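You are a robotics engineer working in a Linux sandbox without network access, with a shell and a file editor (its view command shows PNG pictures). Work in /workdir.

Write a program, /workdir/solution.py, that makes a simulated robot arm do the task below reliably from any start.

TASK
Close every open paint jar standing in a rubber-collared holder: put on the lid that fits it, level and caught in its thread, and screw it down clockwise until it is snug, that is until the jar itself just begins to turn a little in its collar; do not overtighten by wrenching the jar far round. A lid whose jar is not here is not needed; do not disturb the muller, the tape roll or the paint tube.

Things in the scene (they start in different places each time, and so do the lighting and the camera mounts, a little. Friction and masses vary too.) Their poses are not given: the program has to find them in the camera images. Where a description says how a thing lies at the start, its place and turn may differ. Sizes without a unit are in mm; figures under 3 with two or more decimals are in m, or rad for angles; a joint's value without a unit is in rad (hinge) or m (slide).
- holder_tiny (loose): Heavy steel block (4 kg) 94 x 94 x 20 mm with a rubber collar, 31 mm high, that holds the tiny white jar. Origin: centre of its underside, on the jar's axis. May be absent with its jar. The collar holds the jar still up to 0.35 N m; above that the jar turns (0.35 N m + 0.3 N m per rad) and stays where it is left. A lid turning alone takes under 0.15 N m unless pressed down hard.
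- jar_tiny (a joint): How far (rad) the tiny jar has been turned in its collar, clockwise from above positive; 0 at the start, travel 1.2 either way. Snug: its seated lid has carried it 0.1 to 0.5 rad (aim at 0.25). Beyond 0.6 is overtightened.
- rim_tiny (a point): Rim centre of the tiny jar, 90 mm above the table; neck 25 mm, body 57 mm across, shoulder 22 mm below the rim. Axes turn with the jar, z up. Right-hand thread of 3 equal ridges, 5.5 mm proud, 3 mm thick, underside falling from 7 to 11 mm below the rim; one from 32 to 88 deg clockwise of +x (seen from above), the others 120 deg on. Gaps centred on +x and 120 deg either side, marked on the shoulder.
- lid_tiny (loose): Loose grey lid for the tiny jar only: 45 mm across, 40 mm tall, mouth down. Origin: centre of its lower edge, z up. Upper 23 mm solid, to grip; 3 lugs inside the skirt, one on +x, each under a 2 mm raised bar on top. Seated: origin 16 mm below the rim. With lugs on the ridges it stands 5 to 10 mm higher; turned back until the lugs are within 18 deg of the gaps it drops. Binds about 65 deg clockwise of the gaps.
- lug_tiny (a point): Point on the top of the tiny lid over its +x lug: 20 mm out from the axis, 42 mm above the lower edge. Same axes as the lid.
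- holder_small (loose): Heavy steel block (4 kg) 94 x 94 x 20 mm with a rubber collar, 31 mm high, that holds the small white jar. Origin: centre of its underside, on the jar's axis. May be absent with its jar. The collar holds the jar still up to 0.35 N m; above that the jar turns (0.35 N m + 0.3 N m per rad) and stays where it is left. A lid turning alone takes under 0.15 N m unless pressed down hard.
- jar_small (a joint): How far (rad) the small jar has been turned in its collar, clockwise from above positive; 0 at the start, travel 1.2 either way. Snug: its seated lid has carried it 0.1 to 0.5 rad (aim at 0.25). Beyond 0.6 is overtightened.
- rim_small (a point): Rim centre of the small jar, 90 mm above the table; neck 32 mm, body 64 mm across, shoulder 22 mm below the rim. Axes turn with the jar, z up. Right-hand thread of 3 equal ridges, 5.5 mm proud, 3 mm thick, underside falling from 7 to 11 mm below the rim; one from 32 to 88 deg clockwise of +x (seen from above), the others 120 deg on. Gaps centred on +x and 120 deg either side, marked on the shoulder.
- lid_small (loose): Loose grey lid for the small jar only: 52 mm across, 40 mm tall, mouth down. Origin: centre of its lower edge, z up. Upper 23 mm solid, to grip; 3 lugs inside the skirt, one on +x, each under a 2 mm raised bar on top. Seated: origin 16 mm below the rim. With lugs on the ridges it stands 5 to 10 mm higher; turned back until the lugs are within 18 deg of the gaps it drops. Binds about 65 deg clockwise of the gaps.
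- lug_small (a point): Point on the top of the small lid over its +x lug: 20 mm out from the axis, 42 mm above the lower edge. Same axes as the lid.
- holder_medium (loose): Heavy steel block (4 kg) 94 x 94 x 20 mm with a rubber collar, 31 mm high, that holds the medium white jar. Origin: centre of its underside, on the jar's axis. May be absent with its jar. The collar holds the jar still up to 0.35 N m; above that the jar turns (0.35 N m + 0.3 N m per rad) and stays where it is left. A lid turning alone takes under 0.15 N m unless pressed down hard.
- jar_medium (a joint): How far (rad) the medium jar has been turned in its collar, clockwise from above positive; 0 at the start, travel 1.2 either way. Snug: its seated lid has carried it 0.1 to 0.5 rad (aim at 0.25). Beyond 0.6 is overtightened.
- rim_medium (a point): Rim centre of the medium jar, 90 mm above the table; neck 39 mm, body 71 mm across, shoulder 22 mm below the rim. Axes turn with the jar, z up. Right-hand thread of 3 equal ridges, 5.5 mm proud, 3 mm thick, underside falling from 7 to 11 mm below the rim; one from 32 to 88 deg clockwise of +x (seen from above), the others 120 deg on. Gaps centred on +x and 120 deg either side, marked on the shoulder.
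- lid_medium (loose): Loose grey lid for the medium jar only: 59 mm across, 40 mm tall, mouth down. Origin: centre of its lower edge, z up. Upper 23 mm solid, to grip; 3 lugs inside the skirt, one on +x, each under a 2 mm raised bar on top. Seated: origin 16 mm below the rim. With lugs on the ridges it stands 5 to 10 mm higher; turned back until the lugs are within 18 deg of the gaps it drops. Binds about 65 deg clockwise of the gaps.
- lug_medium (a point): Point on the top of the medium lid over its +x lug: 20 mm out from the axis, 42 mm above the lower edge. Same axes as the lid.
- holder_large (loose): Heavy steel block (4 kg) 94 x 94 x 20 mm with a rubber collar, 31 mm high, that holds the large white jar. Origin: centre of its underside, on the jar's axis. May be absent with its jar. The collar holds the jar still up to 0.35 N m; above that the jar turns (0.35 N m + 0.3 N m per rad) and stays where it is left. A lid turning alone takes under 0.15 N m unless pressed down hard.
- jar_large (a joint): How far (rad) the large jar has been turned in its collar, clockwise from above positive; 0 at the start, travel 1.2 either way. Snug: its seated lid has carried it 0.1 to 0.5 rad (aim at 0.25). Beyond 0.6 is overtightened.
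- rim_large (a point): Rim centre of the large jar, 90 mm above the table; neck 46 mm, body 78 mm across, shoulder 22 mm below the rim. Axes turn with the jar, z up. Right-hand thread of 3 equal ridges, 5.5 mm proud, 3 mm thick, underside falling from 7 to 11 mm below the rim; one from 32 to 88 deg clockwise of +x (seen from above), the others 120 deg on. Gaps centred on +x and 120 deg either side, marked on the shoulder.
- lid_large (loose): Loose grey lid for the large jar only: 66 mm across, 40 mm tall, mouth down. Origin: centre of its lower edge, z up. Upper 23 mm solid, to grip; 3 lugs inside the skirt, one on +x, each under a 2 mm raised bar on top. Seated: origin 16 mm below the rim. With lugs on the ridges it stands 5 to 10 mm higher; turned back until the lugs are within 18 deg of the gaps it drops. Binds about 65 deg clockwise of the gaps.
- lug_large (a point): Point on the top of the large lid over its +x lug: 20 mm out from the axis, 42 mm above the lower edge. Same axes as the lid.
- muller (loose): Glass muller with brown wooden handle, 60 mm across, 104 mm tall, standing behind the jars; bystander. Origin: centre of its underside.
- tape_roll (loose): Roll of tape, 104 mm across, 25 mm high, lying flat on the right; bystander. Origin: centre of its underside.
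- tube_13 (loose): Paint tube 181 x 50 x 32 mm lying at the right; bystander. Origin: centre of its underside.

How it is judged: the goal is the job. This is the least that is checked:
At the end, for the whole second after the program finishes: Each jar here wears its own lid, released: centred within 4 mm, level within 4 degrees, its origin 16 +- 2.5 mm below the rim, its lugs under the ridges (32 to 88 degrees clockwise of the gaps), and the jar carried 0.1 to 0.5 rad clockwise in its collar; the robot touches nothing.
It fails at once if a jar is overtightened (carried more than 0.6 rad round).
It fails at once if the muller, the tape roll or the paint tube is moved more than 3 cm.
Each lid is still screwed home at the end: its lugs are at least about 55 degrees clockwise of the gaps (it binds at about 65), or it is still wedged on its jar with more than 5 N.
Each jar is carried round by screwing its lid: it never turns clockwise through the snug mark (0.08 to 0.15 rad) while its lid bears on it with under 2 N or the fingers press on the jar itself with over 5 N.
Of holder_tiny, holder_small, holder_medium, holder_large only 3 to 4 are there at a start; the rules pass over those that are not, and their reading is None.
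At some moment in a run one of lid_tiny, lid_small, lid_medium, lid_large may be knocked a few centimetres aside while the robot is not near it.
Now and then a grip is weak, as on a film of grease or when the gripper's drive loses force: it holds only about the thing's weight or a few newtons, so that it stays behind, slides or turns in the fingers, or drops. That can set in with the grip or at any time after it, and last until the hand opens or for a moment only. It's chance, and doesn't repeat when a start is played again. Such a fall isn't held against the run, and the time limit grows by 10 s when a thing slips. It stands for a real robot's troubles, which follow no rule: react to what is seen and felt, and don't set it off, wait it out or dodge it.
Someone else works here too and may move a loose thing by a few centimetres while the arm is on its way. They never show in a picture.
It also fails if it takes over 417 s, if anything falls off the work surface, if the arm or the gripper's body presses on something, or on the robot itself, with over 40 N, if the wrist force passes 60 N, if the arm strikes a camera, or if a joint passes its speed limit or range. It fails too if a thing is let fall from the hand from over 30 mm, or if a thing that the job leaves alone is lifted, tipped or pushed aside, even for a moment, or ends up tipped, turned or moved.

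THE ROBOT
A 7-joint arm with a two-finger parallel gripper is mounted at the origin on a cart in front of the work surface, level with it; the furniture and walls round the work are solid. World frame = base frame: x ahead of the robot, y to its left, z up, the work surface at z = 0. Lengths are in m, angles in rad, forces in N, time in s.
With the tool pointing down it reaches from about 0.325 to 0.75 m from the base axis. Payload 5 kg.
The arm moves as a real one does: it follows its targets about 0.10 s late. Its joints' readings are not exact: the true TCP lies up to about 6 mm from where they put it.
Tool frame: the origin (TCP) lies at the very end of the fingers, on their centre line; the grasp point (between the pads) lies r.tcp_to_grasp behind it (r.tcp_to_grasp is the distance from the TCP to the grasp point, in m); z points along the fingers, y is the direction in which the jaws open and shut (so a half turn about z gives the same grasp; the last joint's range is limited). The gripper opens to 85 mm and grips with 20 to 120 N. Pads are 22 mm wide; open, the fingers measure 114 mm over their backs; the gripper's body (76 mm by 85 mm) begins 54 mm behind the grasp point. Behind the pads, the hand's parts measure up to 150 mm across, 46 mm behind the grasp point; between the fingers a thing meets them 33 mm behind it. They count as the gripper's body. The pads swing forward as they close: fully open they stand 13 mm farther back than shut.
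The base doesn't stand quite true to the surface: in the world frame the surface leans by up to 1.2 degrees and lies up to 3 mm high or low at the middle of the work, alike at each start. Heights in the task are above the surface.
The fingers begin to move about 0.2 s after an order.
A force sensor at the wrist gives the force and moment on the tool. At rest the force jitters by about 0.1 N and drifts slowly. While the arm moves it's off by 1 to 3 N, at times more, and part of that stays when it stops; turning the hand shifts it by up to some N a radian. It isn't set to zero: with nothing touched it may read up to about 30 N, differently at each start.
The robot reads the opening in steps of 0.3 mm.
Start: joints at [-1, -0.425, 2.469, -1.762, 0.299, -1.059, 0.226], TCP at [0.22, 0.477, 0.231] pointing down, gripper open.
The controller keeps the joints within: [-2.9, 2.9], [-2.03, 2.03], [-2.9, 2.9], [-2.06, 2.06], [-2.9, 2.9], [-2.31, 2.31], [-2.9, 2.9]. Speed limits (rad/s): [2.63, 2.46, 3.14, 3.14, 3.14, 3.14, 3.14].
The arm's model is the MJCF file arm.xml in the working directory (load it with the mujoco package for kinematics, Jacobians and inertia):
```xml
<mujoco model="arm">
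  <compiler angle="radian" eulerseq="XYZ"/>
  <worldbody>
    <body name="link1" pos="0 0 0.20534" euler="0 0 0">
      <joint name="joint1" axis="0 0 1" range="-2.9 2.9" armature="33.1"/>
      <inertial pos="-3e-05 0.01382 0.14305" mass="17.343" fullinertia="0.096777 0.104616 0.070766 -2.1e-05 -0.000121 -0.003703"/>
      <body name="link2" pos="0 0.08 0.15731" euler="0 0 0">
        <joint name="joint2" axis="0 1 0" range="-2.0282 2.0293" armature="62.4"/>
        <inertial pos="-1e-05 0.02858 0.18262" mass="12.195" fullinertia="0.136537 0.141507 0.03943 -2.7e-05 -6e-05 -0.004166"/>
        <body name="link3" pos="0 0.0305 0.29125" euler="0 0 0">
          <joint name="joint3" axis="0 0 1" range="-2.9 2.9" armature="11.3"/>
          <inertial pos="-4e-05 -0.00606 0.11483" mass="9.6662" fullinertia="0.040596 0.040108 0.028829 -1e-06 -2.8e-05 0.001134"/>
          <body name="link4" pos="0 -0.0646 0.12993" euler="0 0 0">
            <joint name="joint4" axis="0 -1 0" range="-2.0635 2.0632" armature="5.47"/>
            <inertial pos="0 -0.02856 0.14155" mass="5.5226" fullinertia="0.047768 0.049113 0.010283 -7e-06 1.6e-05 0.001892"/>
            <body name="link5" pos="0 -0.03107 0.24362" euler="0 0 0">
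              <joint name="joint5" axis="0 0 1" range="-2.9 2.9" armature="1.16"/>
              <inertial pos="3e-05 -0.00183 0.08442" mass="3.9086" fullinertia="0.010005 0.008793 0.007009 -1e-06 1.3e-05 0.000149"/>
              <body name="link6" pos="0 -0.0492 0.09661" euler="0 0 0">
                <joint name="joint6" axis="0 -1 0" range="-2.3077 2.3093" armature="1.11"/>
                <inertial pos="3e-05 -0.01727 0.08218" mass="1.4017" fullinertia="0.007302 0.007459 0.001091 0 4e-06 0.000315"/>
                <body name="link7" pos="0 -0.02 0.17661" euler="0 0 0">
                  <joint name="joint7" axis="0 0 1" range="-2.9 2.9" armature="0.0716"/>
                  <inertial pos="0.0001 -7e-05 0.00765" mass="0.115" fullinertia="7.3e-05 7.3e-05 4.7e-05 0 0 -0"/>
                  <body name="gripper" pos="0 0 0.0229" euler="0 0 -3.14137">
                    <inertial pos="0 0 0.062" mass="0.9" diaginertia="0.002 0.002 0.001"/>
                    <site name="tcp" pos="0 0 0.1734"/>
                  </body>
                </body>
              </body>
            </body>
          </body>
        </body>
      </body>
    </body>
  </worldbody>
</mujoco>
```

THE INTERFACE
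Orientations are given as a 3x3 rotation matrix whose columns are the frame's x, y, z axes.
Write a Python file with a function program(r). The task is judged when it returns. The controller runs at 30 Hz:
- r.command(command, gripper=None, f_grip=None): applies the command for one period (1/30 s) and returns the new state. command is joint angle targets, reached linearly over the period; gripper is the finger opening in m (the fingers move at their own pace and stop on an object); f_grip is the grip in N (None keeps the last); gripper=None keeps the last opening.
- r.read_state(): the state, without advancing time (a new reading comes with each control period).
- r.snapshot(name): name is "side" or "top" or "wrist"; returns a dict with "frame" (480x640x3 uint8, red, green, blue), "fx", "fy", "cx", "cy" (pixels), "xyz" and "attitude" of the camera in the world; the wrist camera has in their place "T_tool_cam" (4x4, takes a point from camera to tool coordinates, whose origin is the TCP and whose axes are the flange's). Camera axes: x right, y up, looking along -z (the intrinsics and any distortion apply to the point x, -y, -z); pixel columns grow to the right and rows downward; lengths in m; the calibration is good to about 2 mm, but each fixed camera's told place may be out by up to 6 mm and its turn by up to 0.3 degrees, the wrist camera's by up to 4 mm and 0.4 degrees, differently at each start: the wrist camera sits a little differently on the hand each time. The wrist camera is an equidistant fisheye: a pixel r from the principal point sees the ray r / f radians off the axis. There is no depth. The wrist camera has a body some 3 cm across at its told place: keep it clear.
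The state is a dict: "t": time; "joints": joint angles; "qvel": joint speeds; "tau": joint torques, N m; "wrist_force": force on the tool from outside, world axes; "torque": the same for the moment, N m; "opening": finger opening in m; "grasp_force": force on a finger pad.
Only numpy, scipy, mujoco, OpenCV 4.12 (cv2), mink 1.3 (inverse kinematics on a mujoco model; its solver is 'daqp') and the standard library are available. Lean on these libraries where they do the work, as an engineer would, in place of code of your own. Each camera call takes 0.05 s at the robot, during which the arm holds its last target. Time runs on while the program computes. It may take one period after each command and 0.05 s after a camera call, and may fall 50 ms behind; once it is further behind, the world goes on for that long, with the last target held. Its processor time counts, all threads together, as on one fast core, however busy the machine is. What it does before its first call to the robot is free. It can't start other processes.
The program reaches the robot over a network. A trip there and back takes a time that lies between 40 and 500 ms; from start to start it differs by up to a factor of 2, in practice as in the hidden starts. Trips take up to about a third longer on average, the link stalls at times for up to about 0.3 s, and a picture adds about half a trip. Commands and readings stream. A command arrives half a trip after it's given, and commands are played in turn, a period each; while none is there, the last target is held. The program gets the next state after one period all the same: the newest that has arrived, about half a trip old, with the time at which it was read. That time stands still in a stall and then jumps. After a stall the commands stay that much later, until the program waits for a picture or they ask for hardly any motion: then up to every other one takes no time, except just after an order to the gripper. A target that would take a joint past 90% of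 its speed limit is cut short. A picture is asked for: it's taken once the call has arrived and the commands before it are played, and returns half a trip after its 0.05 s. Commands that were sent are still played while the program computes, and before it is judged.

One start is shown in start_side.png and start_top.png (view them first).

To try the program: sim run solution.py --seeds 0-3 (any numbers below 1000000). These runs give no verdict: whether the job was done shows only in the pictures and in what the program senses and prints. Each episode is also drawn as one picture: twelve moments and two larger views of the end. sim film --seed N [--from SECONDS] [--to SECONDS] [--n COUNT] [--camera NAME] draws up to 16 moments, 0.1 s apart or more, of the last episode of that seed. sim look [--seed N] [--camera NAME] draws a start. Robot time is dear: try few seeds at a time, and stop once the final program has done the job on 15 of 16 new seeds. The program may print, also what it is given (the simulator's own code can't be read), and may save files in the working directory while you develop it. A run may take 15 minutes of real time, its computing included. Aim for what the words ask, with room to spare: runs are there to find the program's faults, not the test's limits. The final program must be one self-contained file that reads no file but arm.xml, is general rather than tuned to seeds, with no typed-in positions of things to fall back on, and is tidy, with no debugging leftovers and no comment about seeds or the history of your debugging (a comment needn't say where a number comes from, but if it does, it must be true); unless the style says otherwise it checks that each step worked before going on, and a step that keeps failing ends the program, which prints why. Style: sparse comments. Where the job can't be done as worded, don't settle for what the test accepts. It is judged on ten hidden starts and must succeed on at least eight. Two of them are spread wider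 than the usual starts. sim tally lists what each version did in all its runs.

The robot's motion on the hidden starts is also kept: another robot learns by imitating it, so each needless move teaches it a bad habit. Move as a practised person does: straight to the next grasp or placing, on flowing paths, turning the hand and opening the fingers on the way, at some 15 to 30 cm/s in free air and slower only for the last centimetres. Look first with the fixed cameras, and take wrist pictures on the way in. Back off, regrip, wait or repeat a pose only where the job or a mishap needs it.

View /workdir/start_side.png

View /workdir/start_top.png

```bash
cd /workdir; ls -la; sim --help; sim run --help; sim look --help; sim film --help; nproc; python -V; python -c "import matplotlib, PIL"
```

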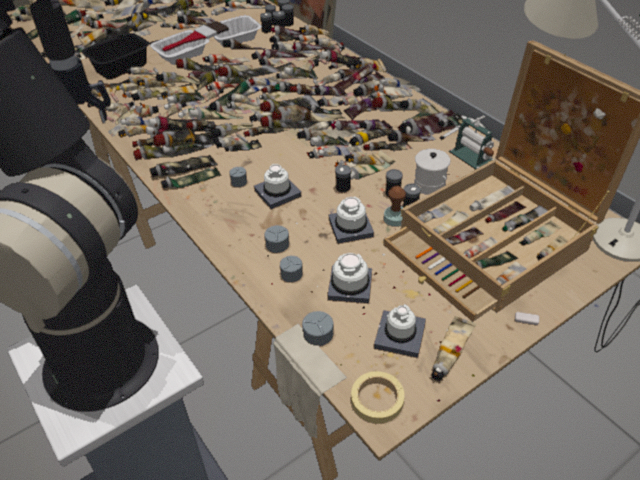

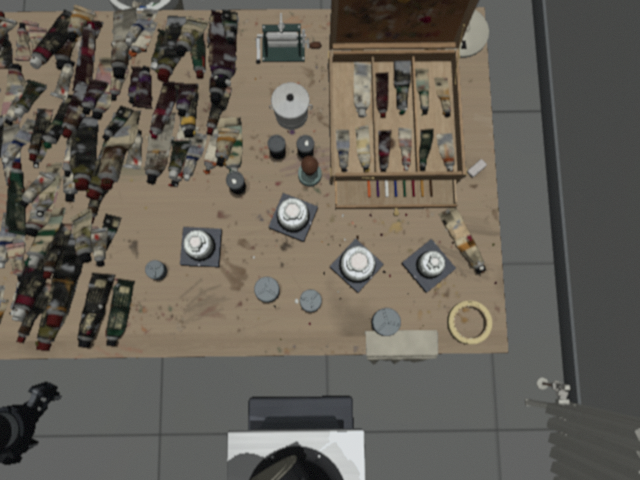

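```text
total 984
drwxr-xr-x  3 agent agent   4096 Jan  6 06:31 .
drwxr-xr-x 23 root  root    4096 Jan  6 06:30 ..
-rw-r--r--  1 agent agent   2433 Jan  1  1970 arm.xml
drwxr-xr-x  2 agent agent   4096 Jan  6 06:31 pics
-rw-r--r--  1 agent agent 563191 Jan  1  1970 start_side.png
-rw-r--r--  1 agent agent 424062 Jan  1  1970 start_top.png
usage: sim [-h] {run,look,film,tally} ...

positional arguments:
  {run,look,film,tally}

options:
  -h, --help            show this help message and exit
usage: sim run [-h] [--seeds SEEDS] [--film] program

positional arguments:
  program

options:
  -h, --help     show this help message and exit
  --seeds SEEDS
  --film
usage: sim look [-h] [--seed SEED] [--camera CAMERA]

options:
  -h, --help       show this help message and exit
  --seed SEED
  --camera CAMERA
usage: sim film [-h] [--seed SEED] [--from START] [--to STOP] [--n N]
                [--camera CAMERA]

options:
  -h, --help       show this help message and exit
  --seed SEED
  --from START
  --to STOP
  --n N
  --camera CAMERA
4
Python 3.13.15
Traceback (most recent call last):
  File "<string>", line 1, in <module>
    import matplotlib, PIL
ModuleNotFoundError: No module named 'matplotlib'
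```

```bash
cd /workdir; for s in 1 2 3 4 5 6; do sim look --seed $s --camera top; done; sim look --seed 1 --camera wrist; ls -la pics; sim tally
```

```text
picture: /workdir/pics/look_1.png
picture: /workdir/pics/look_2.png
picture: /workdir/pics/look_3.png
picture: /workdir/pics/look_4.png
picture: /workdir/pics/look_5.png
picture: /workdir/pics/look_6.png
picture: /workdir/pics/look_7.png
total 2936
drwxr-xr-x 2 agent agent   4096 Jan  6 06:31 .
drwxr-xr-x 3 agent agent   4096 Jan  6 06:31 ..
-rw-r--r-- 1 agent agent 419545 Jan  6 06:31 look_1.png
-rw-r--r-- 1 agent agent 427746 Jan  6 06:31 look_2.png
-rw-r--r-- 1 agent agent 421900 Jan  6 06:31 look_3.png
-rw-r--r-- 1 agent agent 429174 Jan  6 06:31 look_4.png
-rw-r--r-- 1 agent agent 429815 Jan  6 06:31 look_5.png
-rw-r--r-- 1 agent agent 421295 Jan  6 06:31 look_6.png
-rw-r--r-- 1 agent agent 435223 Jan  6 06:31 look_7.png
no runs yet
```

```bash
cd /workdir; python -c "
import cv2,numpy as np
I=[cv2.imread(f'pics/look_{i}.png') for i in range(1,7)]
cv2.imwrite('m.png',np.vstack([np.hstack(I[:3]),np.hstack(I[3:])]))"
```

View /workdir/m.png

View /workdir/pics/look_7.png

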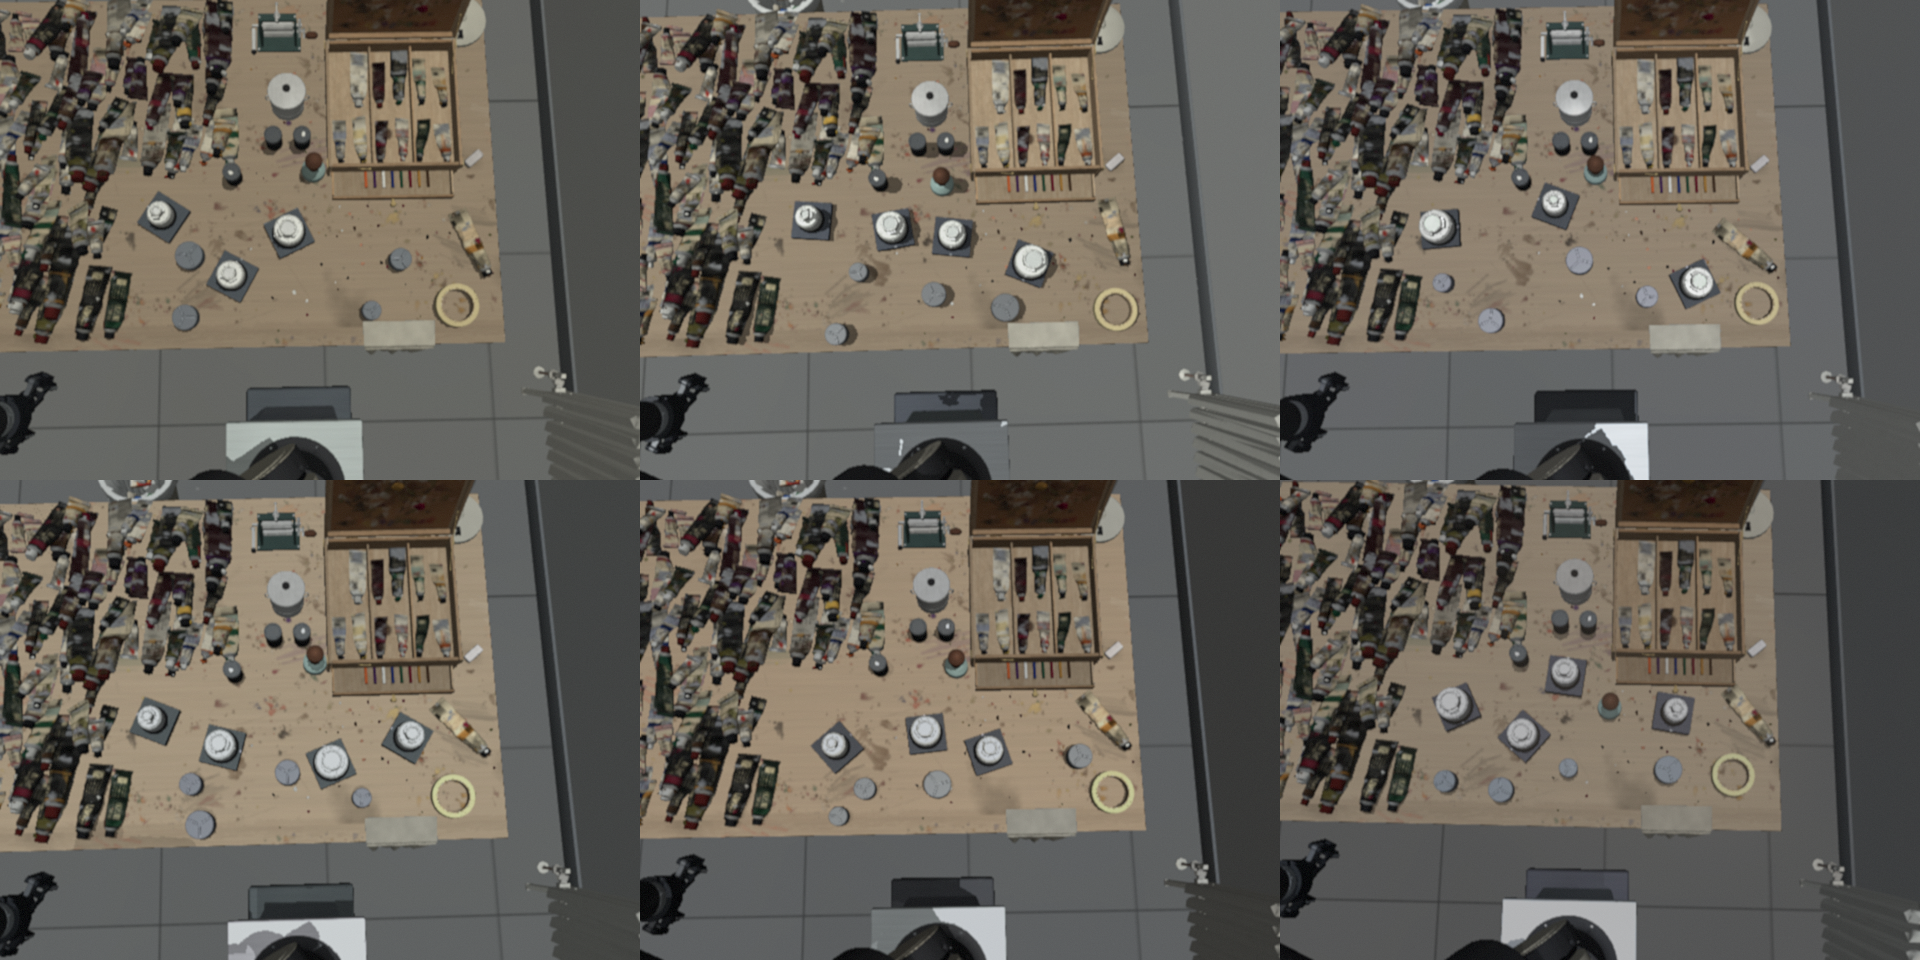

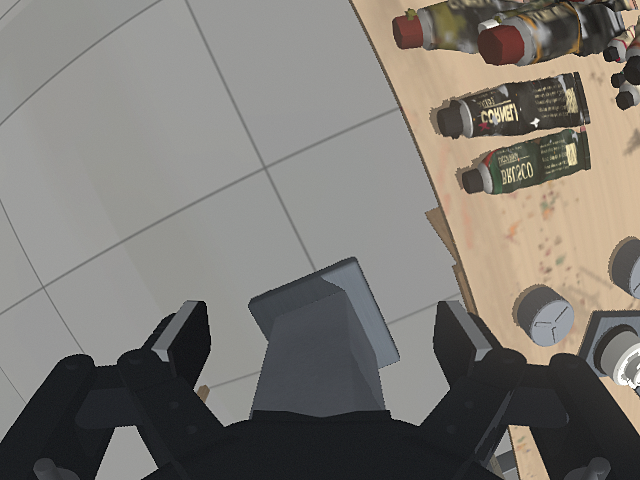

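```bash
cd /workdir; mkdir -p d; cat > p0.py <<'E'
import numpy as np, pickle, time, os
def program(r):
    s=r.read_state(); print(s, r.tcp_to_grasp, [a for a in dir(r) if a[0]!='_'])
    out={}
    for n in ('top','side','wrist'):
        c=r.snapshot(n); out[n]=c
        print(n,{k:v for k,v in c.items() if k!='frame'}, r.read_state()['t'])
    for i in range(10):
        s=r.command(s['joints']); print(s['t'],s['wrist_force'],s['torque'])
    k=len([f for f in os.listdir('d') if f.startswith('p0')])
    pickle.dump(out,open(f'd/p0_{k}.pkl','wb'))
E
sim run p0.py --seeds 0; ls d pics
python -c "
import mujoco,numpy as np
np.set_printoptions(precision=3,suppress=True)
m=mujoco.MjModel.from_xml_path('arm.xml');d=mujoco.MjData(m)
d.qpos[:]=[-1, -0.425, 2.469, -1.762, 0.299, -1.059, 0.226];mujoco.mj_kinematics(m,d);print(d.site_xpos,d.site_xmat.reshape(3,3),d.xpos)"
```

```text
seed 0: ran (3.16 s)
  peaks (forces smoothed over 0.04 s; joint_speed as a share of its limit): {'wrist_N': 0.05, 'joint_speed': 0.0}
  printed:
    {'t': 0.0, 'joints': array([-1.00042993, -0.42489405,  2.46958377, -1.76269883,  0.29894628,
           -1.05875534,  0.22584476]), 'qvel': array([-0.00113267, -0.00043358, -0.00107718, -0.00030887,  0.00041282,
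            0.00224266,  0.00013155]), 'tau': array([ 1.44205867e+00,  5.93830038e+01, -1.36227277e+01,  2.35460790e+01,
           -1.40232642e+00, -1.74294347e-02,  1.25600465e-02]), 'wrist_force': array([ 2.39476957,  4.25391086, -7.10304792]), 'torque': array([ 0.10049058, -0.13529286, -0.04820285]), 'grasp_force': 0.0, 'opening': 0.085398} 0.0187 ['MotionError', 'command', 'read_state', 'snapshot', 'tcp_to_grasp']
    top {'fx': 565.5358369423167, 'fy': 565.5358369423167, 'cx': 312.5132320509643, 'cy': 246.84227977388667, 'xyz': array([ 0.32912387, -0.01531746,  1.37042491]), 'attitude': array([[ 0.00250579,  0.98186446, -0.18956766],
           [-0.99995316,  0.00423237,  0.00870375],
           [ 0.00934822,  0.18953698,  0.98182908]])} 0.3167
    side {'fx': 640.2139326249169, 'fy': 640.2139326249169, 'cx': 328.59192086914095, 'cy': 232.38497202447783, 'xyz': array([-0.10779168, -0.92031797,  1.06447224]), 'attitude': array([[ 0.7917755 ,  0.40980088, -0.45294018],
           [-0.61081038,  0.52938855, -0.58877708],
           [-0.00150002,  0.74283982,  0.66946751]])} 0.8
    wrist {'fx': 396.7557113373912, 'fy': 396.7557113373912, 'cx': 322.3164141572437, 'cy': 234.63718707343685, 'T_tool_cam': array([[-3.19604830e-04,  9.61489512e-01,  2.74841438e-01,
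             6.94310261e-02],
           [ 9.99999049e-01,  6.76115270e-04, -1.20241409e-03,
            -1.95263264e-03],
           [-1.34193303e-03,  2.74840792e-01, -9.61488813e-01,
            -1.42971645e-01],
           [ 0.00000000e+00,  0.00000000e+00,  0.00000000e+00,
             1.00000000e+00]])} 1.2167
    1.25 [ 2.37585575  4.23880282 -7.13321391] [ 0.1014612  -0.13873482 -0.05477413]
    1.2667 [ 2.52876557  4.33191536 -7.2674001 ] [ 0.09923175 -0.13677673 -0.04645751]
    1.3 [ 2.48809842  4.18058972 -7.09417861] [ 0.10036204 -0.1355431  -0.0466898 ]
    1.3333 [ 2.37306555  4.29570003 -7.06448273] [ 0.09900892 -0.13395503 -0.05045293]
    1.3667 [ 2.29273279  4.47148443 -7.02150566] [ 0.09995332 -0.14171774 -0.04091628]
    1.4667 [ 2.40782339  4.31973275 -7.0526775 ] [ 0.0985231  -0.13275513 -0.05049441]
    1.4833 [ 2.31925643  4.22059985 -7.03509581] [ 0.10689913 -0.1395779  -0.04384557]
    1.5167 [ 2.34556352  4.22650522 -7.06685975] [ 0.10168945 -0.13067895 -0.04457477]
    1.55 [ 2.48834475  4.17614112 -7.1296579 ] [ 0.10706914 -0.13763594 -0.04119661]
    1.5917 [ 2.46137965  4.20023784 -7.03781848] [ 0.10056033 -0.13335905 -0.04287083]
seed 0 drawn, picture: /workdir/pics/film_1_0.png
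1 run
d:
p0_0.pkl

pics:
film_1_0.png
look_1.png
look_2.png
look_3.png
look_4.png
look_5.png
look_6.png
look_7.png
[[0.22  0.477 0.231]] [[ 0.42   0.908  0.   ]
 [ 0.908 -0.42  -0.   ]
 [-0.     0.    -1.   ]] [[0.    0.    0.   ]
 [0.    0.    0.205]
 [0.067 0.043 0.363]
 [0.028 0.161 0.628]
 [0.061 0.202 0.763]
 [0.135 0.408 0.652]
 [0.201 0.481 0.604]
 [0.22  0.477 0.428]
 [0.22  0.477 0.405]]
```

```bash
cd /workdir; python -c "
import cv2,numpy as np,pickle
o=pickle.load(open('d/p0_0.pkl','rb'))
a=cv2.resize(o['top']['frame'][170:350,120:480,::-1],None,fx=4,fy=4,interpolation=cv2.INTER_CUBIC)
b=cv2.resize(o['side']['frame'][150:360,170:530,::-1],None,fx=4,fy=4,interpolation=cv2.INTER_CUBIC)
cv2.imwrite('m.png',np.vstack([a,b]))"
```

View /workdir/m.png

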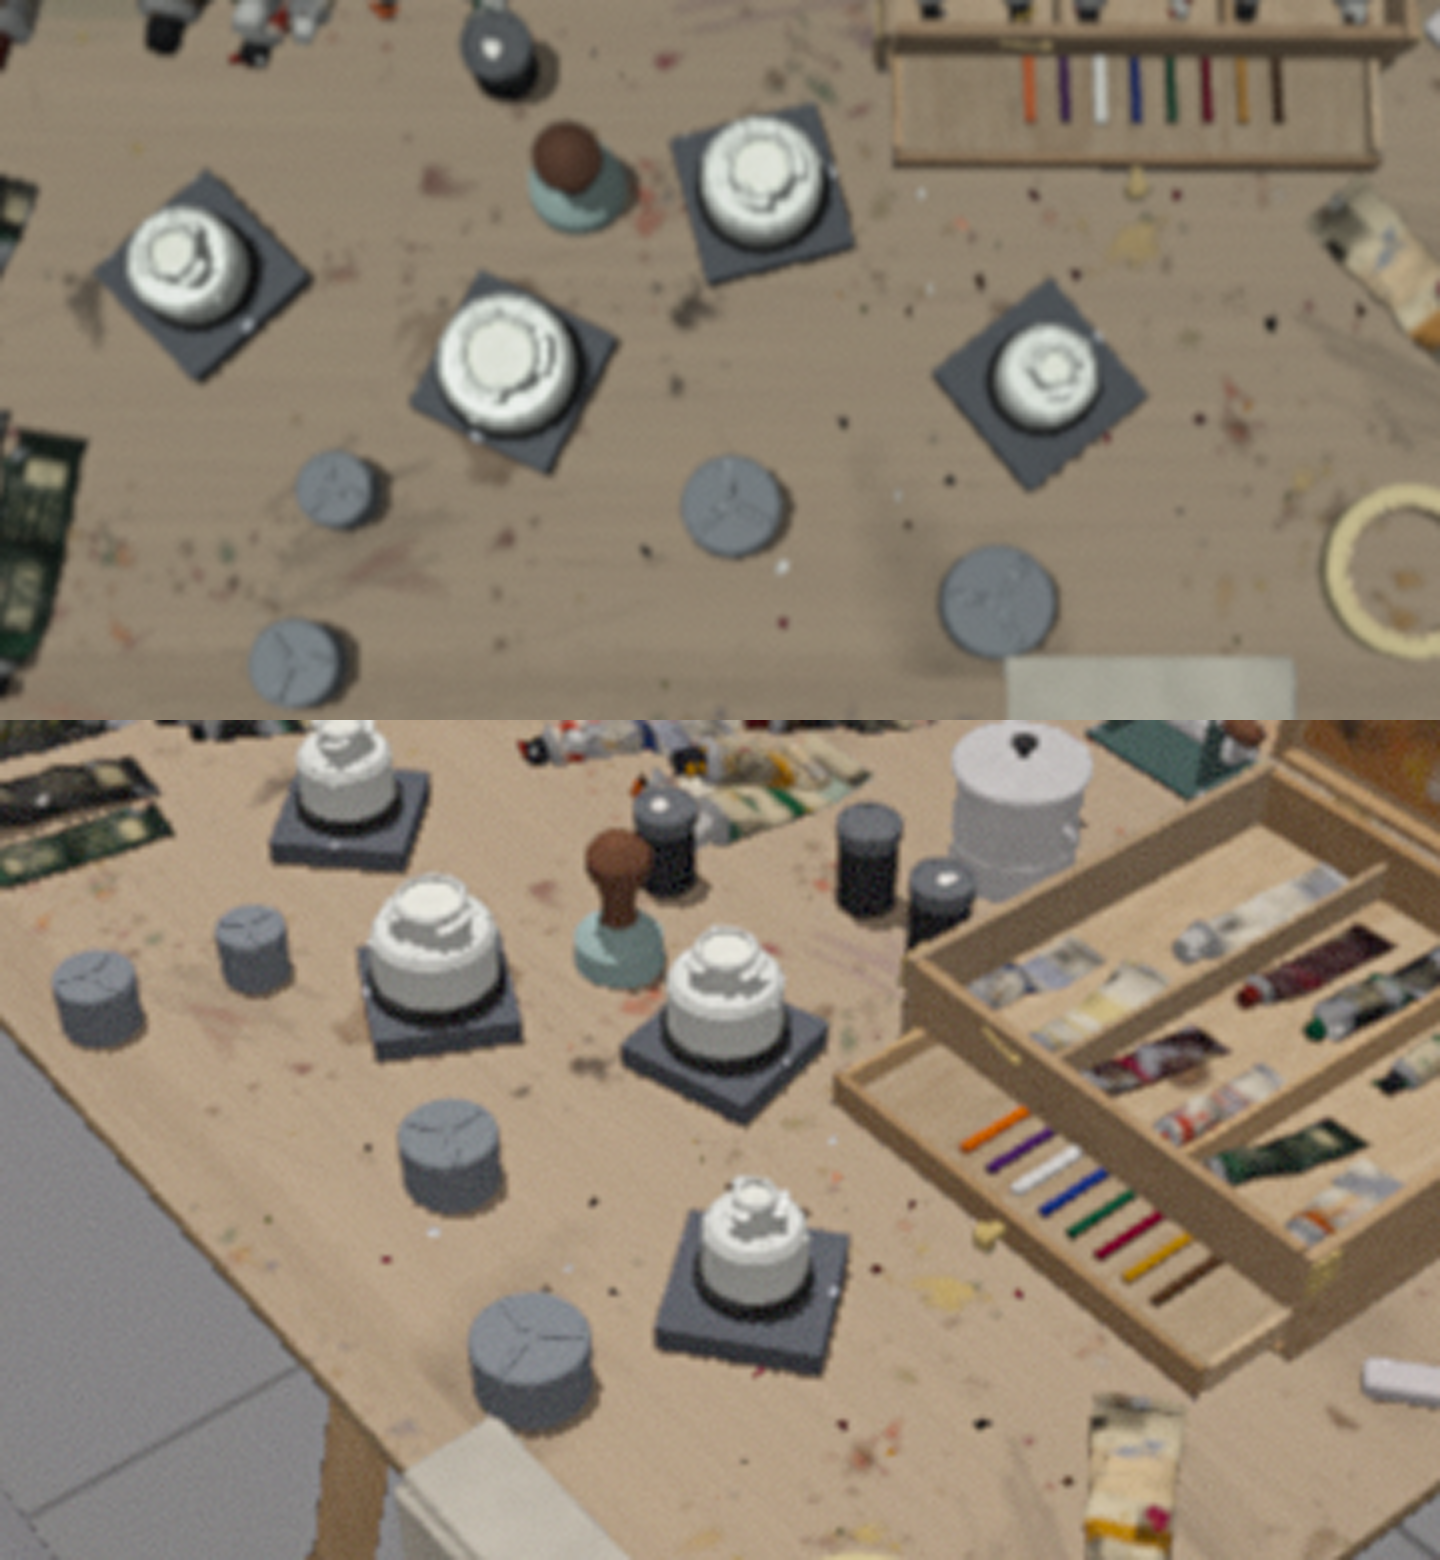

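```bash
cd /workdir; cat > k0.py <<'E'
import mujoco,numpy as np,pickle,mink,time
np.set_printoptions(precision=3,suppress=True,linewidth=150)
o=pickle.load(open('d/p0_0.pkl','rb'))['top']
def back(u,v,z):
    d=o['attitude']@np.array([(u-o['cx'])/o['fx'],-(v-o['cy'])/o['fy'],-1]);return o['xyz']+d*(z-o['xyz'][2])/d[2]
for n,u,v,z in [('jar',185,265,.068),('jar',505,360,.068),('jar',762,178,.068),('jar',1046,375,.068),('lid',335,490,.04),('lid',295,662,.04),('lid',732,505,.04),('lid',997,602,.04),('blk',497,48,.07),('mull',570,155,.1)]:
    print(n,back(120+(u+.5)/4-.5,170+(v+.5)/4-.5,z))
m=mujoco.MjModel.from_xml_path('arm.xml')
c=mink.Configuration(m);q0=np.array([-1, -0.425, 2.469, -1.762, 0.299, -1.059, 0.226])
ft=mink.FrameTask('tcp','site',1,1);
def R(y): return np.array([[np.cos(y),np.sin(y),0],[np.sin(y),-np.cos(y),0],[0,0,-1]])
for q3 in (0,1.2,2.4):
  for p in ([.35,0,.02],[.35,.3,.02],[.35,-.3,.02],[.33,0,.2],[.68,0,.1],[.55,-.35,.1],[.6,.35,.15]):
    pt=mink.PostureTask(m,[0,0,.1,0,0,0,0]);c.update(q0)
    for s in np.linspace(0,1,200):
        pt.set_target(np.r_[0,0,2.469+(q3-2.469)*s,0,0,0,0])
        ft.set_target(mink.SE3.from_rotation_and_translation(mink.SO3.from_matrix(R(1.138*(1-s))),np.array([.22,.477,.231])*(1-s)+s*np.array(p)))
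        for i in range(2): c.integrate_inplace(mink.solve_ik(c,[ft,pt],1,'daqp',1e-8),1)
    print(q3,p,c.q,np.abs(ft.compute_error(c)).max().round(4))
E
time python k0.py
```

```text
jar [0.605 0.318 0.068]
jar [0.55  0.129 0.068]
jar [ 0.66  -0.021  0.068]
jar [ 0.542 -0.187  0.068]
lid [0.476 0.23  0.04 ]
lid [0.376 0.249 0.04 ]
lid [ 0.468 -0.004  0.04 ]
lid [ 0.412 -0.159  0.04 ]
blk [0.738 0.138 0.07 ]
mull [0.665 0.09  0.1  ]
0 [0.35, 0, 0.02] [-2.354 -2.028  0.953 -2.063  1.753 -2.308 -1.061] 0.0814
0 [0.35, 0.3, 0.02] [-1.673 -2.028  0.98  -1.827  1.953 -2.213 -0.09 ] 0.0577
0 [0.35, -0.3, 0.02] [-2.9   -2.028  1.181 -1.944  1.899 -2.062 -1.528] 0.0264
0 [0.33, 0, 0.2] [-2.379 -1.746  0.815 -2.063  1.342 -2.308 -1.322] 0.0155
0 [0.68, 0, 0.1] [-2.9   -1.851  0.246 -0.952  2.842 -2.212 -0.011] 0.0086
0 [0.55, -0.35, 0.1] [-2.9   -1.793  1.17  -1.393  1.871 -1.89  -1.055] 0.061
0 [0.6, 0.35, 0.15] [-2.422 -1.705  0.196 -0.772  2.9   -2.192  0.55 ] 0.0015
1.2 [0.35, 0, 0.02] [-2.205 -2.028  1.249 -2.063  1.84  -2.06  -0.991] 0.0638
1.2 [0.35, 0.3, 0.02] [-1.508 -2.028  1.278 -1.951  1.921 -1.987 -0.174] 0.0034
1.2 [0.35, -0.3, 0.02] [-2.9   -2.027  1.3   -1.965  1.919 -1.97  -1.589] 0.0051
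1.2 [0.33, 0, 0.2] [-2.216 -1.625  1.033 -2.063  1.34  -2.071 -1.184] 0.0217
1.2 [0.68, 0, 0.1] [-2.535 -1.711  1.2   -1.037  1.888 -1.811 -0.366] 0.0
1.2 [0.55, -0.35, 0.1] [-2.9   -1.61   1.465 -1.305  1.635 -1.654 -1.059] 0.0219
1.2 [0.6, 0.35, 0.15] [-2.054 -1.61   1.2   -0.895  1.84  -1.832  0.235] 0.0
2.4 [0.35, 0, 0.02] [-2.082 -1.094  2.256 -2.063  1.348 -0.801 -0.731] 0.0839
2.4 [0.35, 0.3, 0.02] [-1.42  -0.94   2.4   -2.029  1.117 -0.652  0.205] 0.0
2.4 [0.35, -0.3, 0.02] [-2.838 -0.94   2.4   -2.029  1.117 -0.652 -1.212] 0.0
2.4 [0.33, 0, 0.2] [-2.214 -0.015  2.9   -2.063  0.032 -1.088  0.671] 0.0828
2.4 [0.68, 0, 0.1] [-2.43  -1.08   2.4   -1.187  0.719 -1.13  -0.054] 0.0
2.4 [0.55, -0.35, 0.1] [-2.9   -1.054  2.313 -1.353  0.808 -1.082 -0.709] 0.0093
2.4 [0.6, 0.35, 0.15] [-1.934 -1.043  2.4   -1.069  0.663 -1.249  0.533] 0.0

real	0m3.449s
user	0m3.903s
sys	0m0.076s
```

```bash
cd /workdir; cat > k1.py <<'E'
import mujoco,numpy as np,pickle,mink,time
np.set_printoptions(precision=3,suppress=True,linewidth=150)
m=mujoco.MjModel.from_xml_path('arm.xml')
c=mink.Configuration(m);q0=np.array([-1, -0.425, 2.469, -1.762, 0.299, -1.059, 0.226])
ft=mink.FrameTask('tcp','site',1,1);
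def R(y): return np.array([[np.cos(y),np.sin(y),0],[np.sin(y),-np.cos(y),0],[0,0,-1]])
def ik(p,y,q3=0):
    a=np.arctan2(p[1],p[0]);c.update(np.array([a,.5,0,-1.6,0,-1,0]))
    pt=mink.PostureTask(m,[0,0,.1,0,0,0,0]);pt.set_target(np.r_[0,0,q3,0,0,0,0])
    ft.set_target(mink.SE3.from_rotation_and_translation(mink.SO3.from_matrix(R(y)),np.array(p)))
    for i in range(30): c.integrate_inplace(mink.solve_ik(c,[ft,pt],1,'daqp',1e-4),1)
    return c.q.copy(),np.abs(ft.compute_error(c)).max().round(4)
for p in ([.35,0,.02],[.33,0,.02],[.35,0,.13],[.35,.3,.02],[.35,-.3,.02],[.33,0,.2],[.38,0,.2],[.68,0,.1],[.55,-.35,.1],[.6,.35,.15],[.74,0,.1]):
    print(p,*ik(p,0))
for p in ([.4,.25,.12],[.4,-.2,.12]):
    q1,_=ik(p,0.6)
    for s in np.linspace(0,1,11):
        c.update(q0+(q1-q0)*s);T=c.get_transform_frame_to_world('tcp','site').as_matrix();print(T[:3,3],T[:3,2],T[:3,0])
E
time python k1.py
```

```text
[0.35, 0, 0.02] [ 0.296  0.682 -0.204 -2.063  0.317 -0.429 -0.155] 0.0112
[0.33, 0, 0.02] [ 0.353  0.709 -0.285 -2.063  0.456 -0.434 -0.286] 0.0159
[0.35, 0, 0.13] [ 0.241  0.357 -0.111 -2.063  0.06  -0.728  0.091] 0.009
[0.35, 0.3, 0.02] [ 0.827  0.715 -0.    -1.863 -0.    -0.563  0.827] 0.0
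[0.35, -0.3, 0.02] [-0.59   0.715 -0.    -1.863 -0.    -0.563 -0.591] 0.0
[0.33, 0, 0.2] [ 0.203  0.151 -0.044 -2.063  0.009 -0.928  0.153] 0.004
[0.38, 0, 0.2] [ 0.144  0.24   0.    -1.955 -0.    -0.947  0.143] 0.0
[0.68, 0, 0.1] [ 0.08   1.011 -0.    -0.899 -0.    -1.231  0.08 ] 0.0
[0.55, -0.35, 0.1] [-0.483  0.937 -0.    -1.056 -0.    -1.149 -0.483] 0.0
[0.6, 0.35, 0.15] [ 0.606  1.016 -0.    -0.738 -0.    -1.388  0.606] 0.0
[0.74, 0, 0.1] [ 0.074  1.243  0.    -0.403 -0.    -1.496  0.073] 0.0
[0.22  0.477 0.231] [ 0. -0. -1.] [ 0.42   0.908 -0.   ]
[0.248 0.502 0.291] [ 0.048  0.145 -0.988] [0.447 0.882 0.151]
[0.275 0.513 0.34 ] [ 0.07   0.267 -0.961] [0.484 0.833 0.267]
[0.303 0.511 0.369] [ 0.072  0.359 -0.931] [0.533 0.775 0.34 ]
[0.331 0.499 0.375] [ 0.061  0.415 -0.908] [0.592 0.717 0.368]
[0.357 0.481 0.356] [ 0.043  0.436 -0.899] [0.655 0.668 0.355]
[0.376 0.455 0.317] [ 0.02   0.42  -0.907] [0.713 0.63  0.307]
[0.389 0.421 0.264] [-0.002  0.367 -0.93 ] [0.761 0.604 0.237]
[0.394 0.376 0.206] [-0.018  0.277 -0.961] [0.796 0.586 0.154]
[0.396 0.318 0.155] [-0.021  0.153 -0.988] [0.816 0.574 0.072]
[0.4  0.25 0.12] [ 0. -0. -1.] [0.825 0.565 0.   ]
[0.22  0.477 0.231] [ 0. -0. -1.] [ 0.42   0.908 -0.   ]
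[0.298 0.471 0.288] [ 0.065  0.132 -0.989] [0.447 0.882 0.147]
[0.373 0.441 0.333] [ 0.126  0.233 -0.964] [0.478 0.837 0.265]
[0.44 0.39 0.36] [ 0.179  0.301 -0.937] [0.515 0.783 0.35 ]
[0.496 0.321 0.364] [ 0.222  0.334 -0.916] [0.558 0.727 0.401]
[0.536 0.241 0.346] [ 0.249  0.336 -0.908] [0.607 0.677 0.417]
[0.557 0.153 0.308] [ 0.254  0.31  -0.916] [0.661 0.636 0.398]
[0.553 0.063 0.257] [ 0.234  0.259 -0.937] [0.716 0.606 0.346]
[ 0.525 -0.028  0.202] [ 0.184  0.188 -0.965] [0.766 0.587 0.261]
[ 0.472 -0.116  0.153] [ 0.106  0.101 -0.989] [0.806 0.575 0.145]
[ 0.4  -0.2   0.12] [-0.  0. -1.] [0.825 0.565 0.   ]

real	0m0.689s
user	0m1.189s
sys	0m0.080s
```

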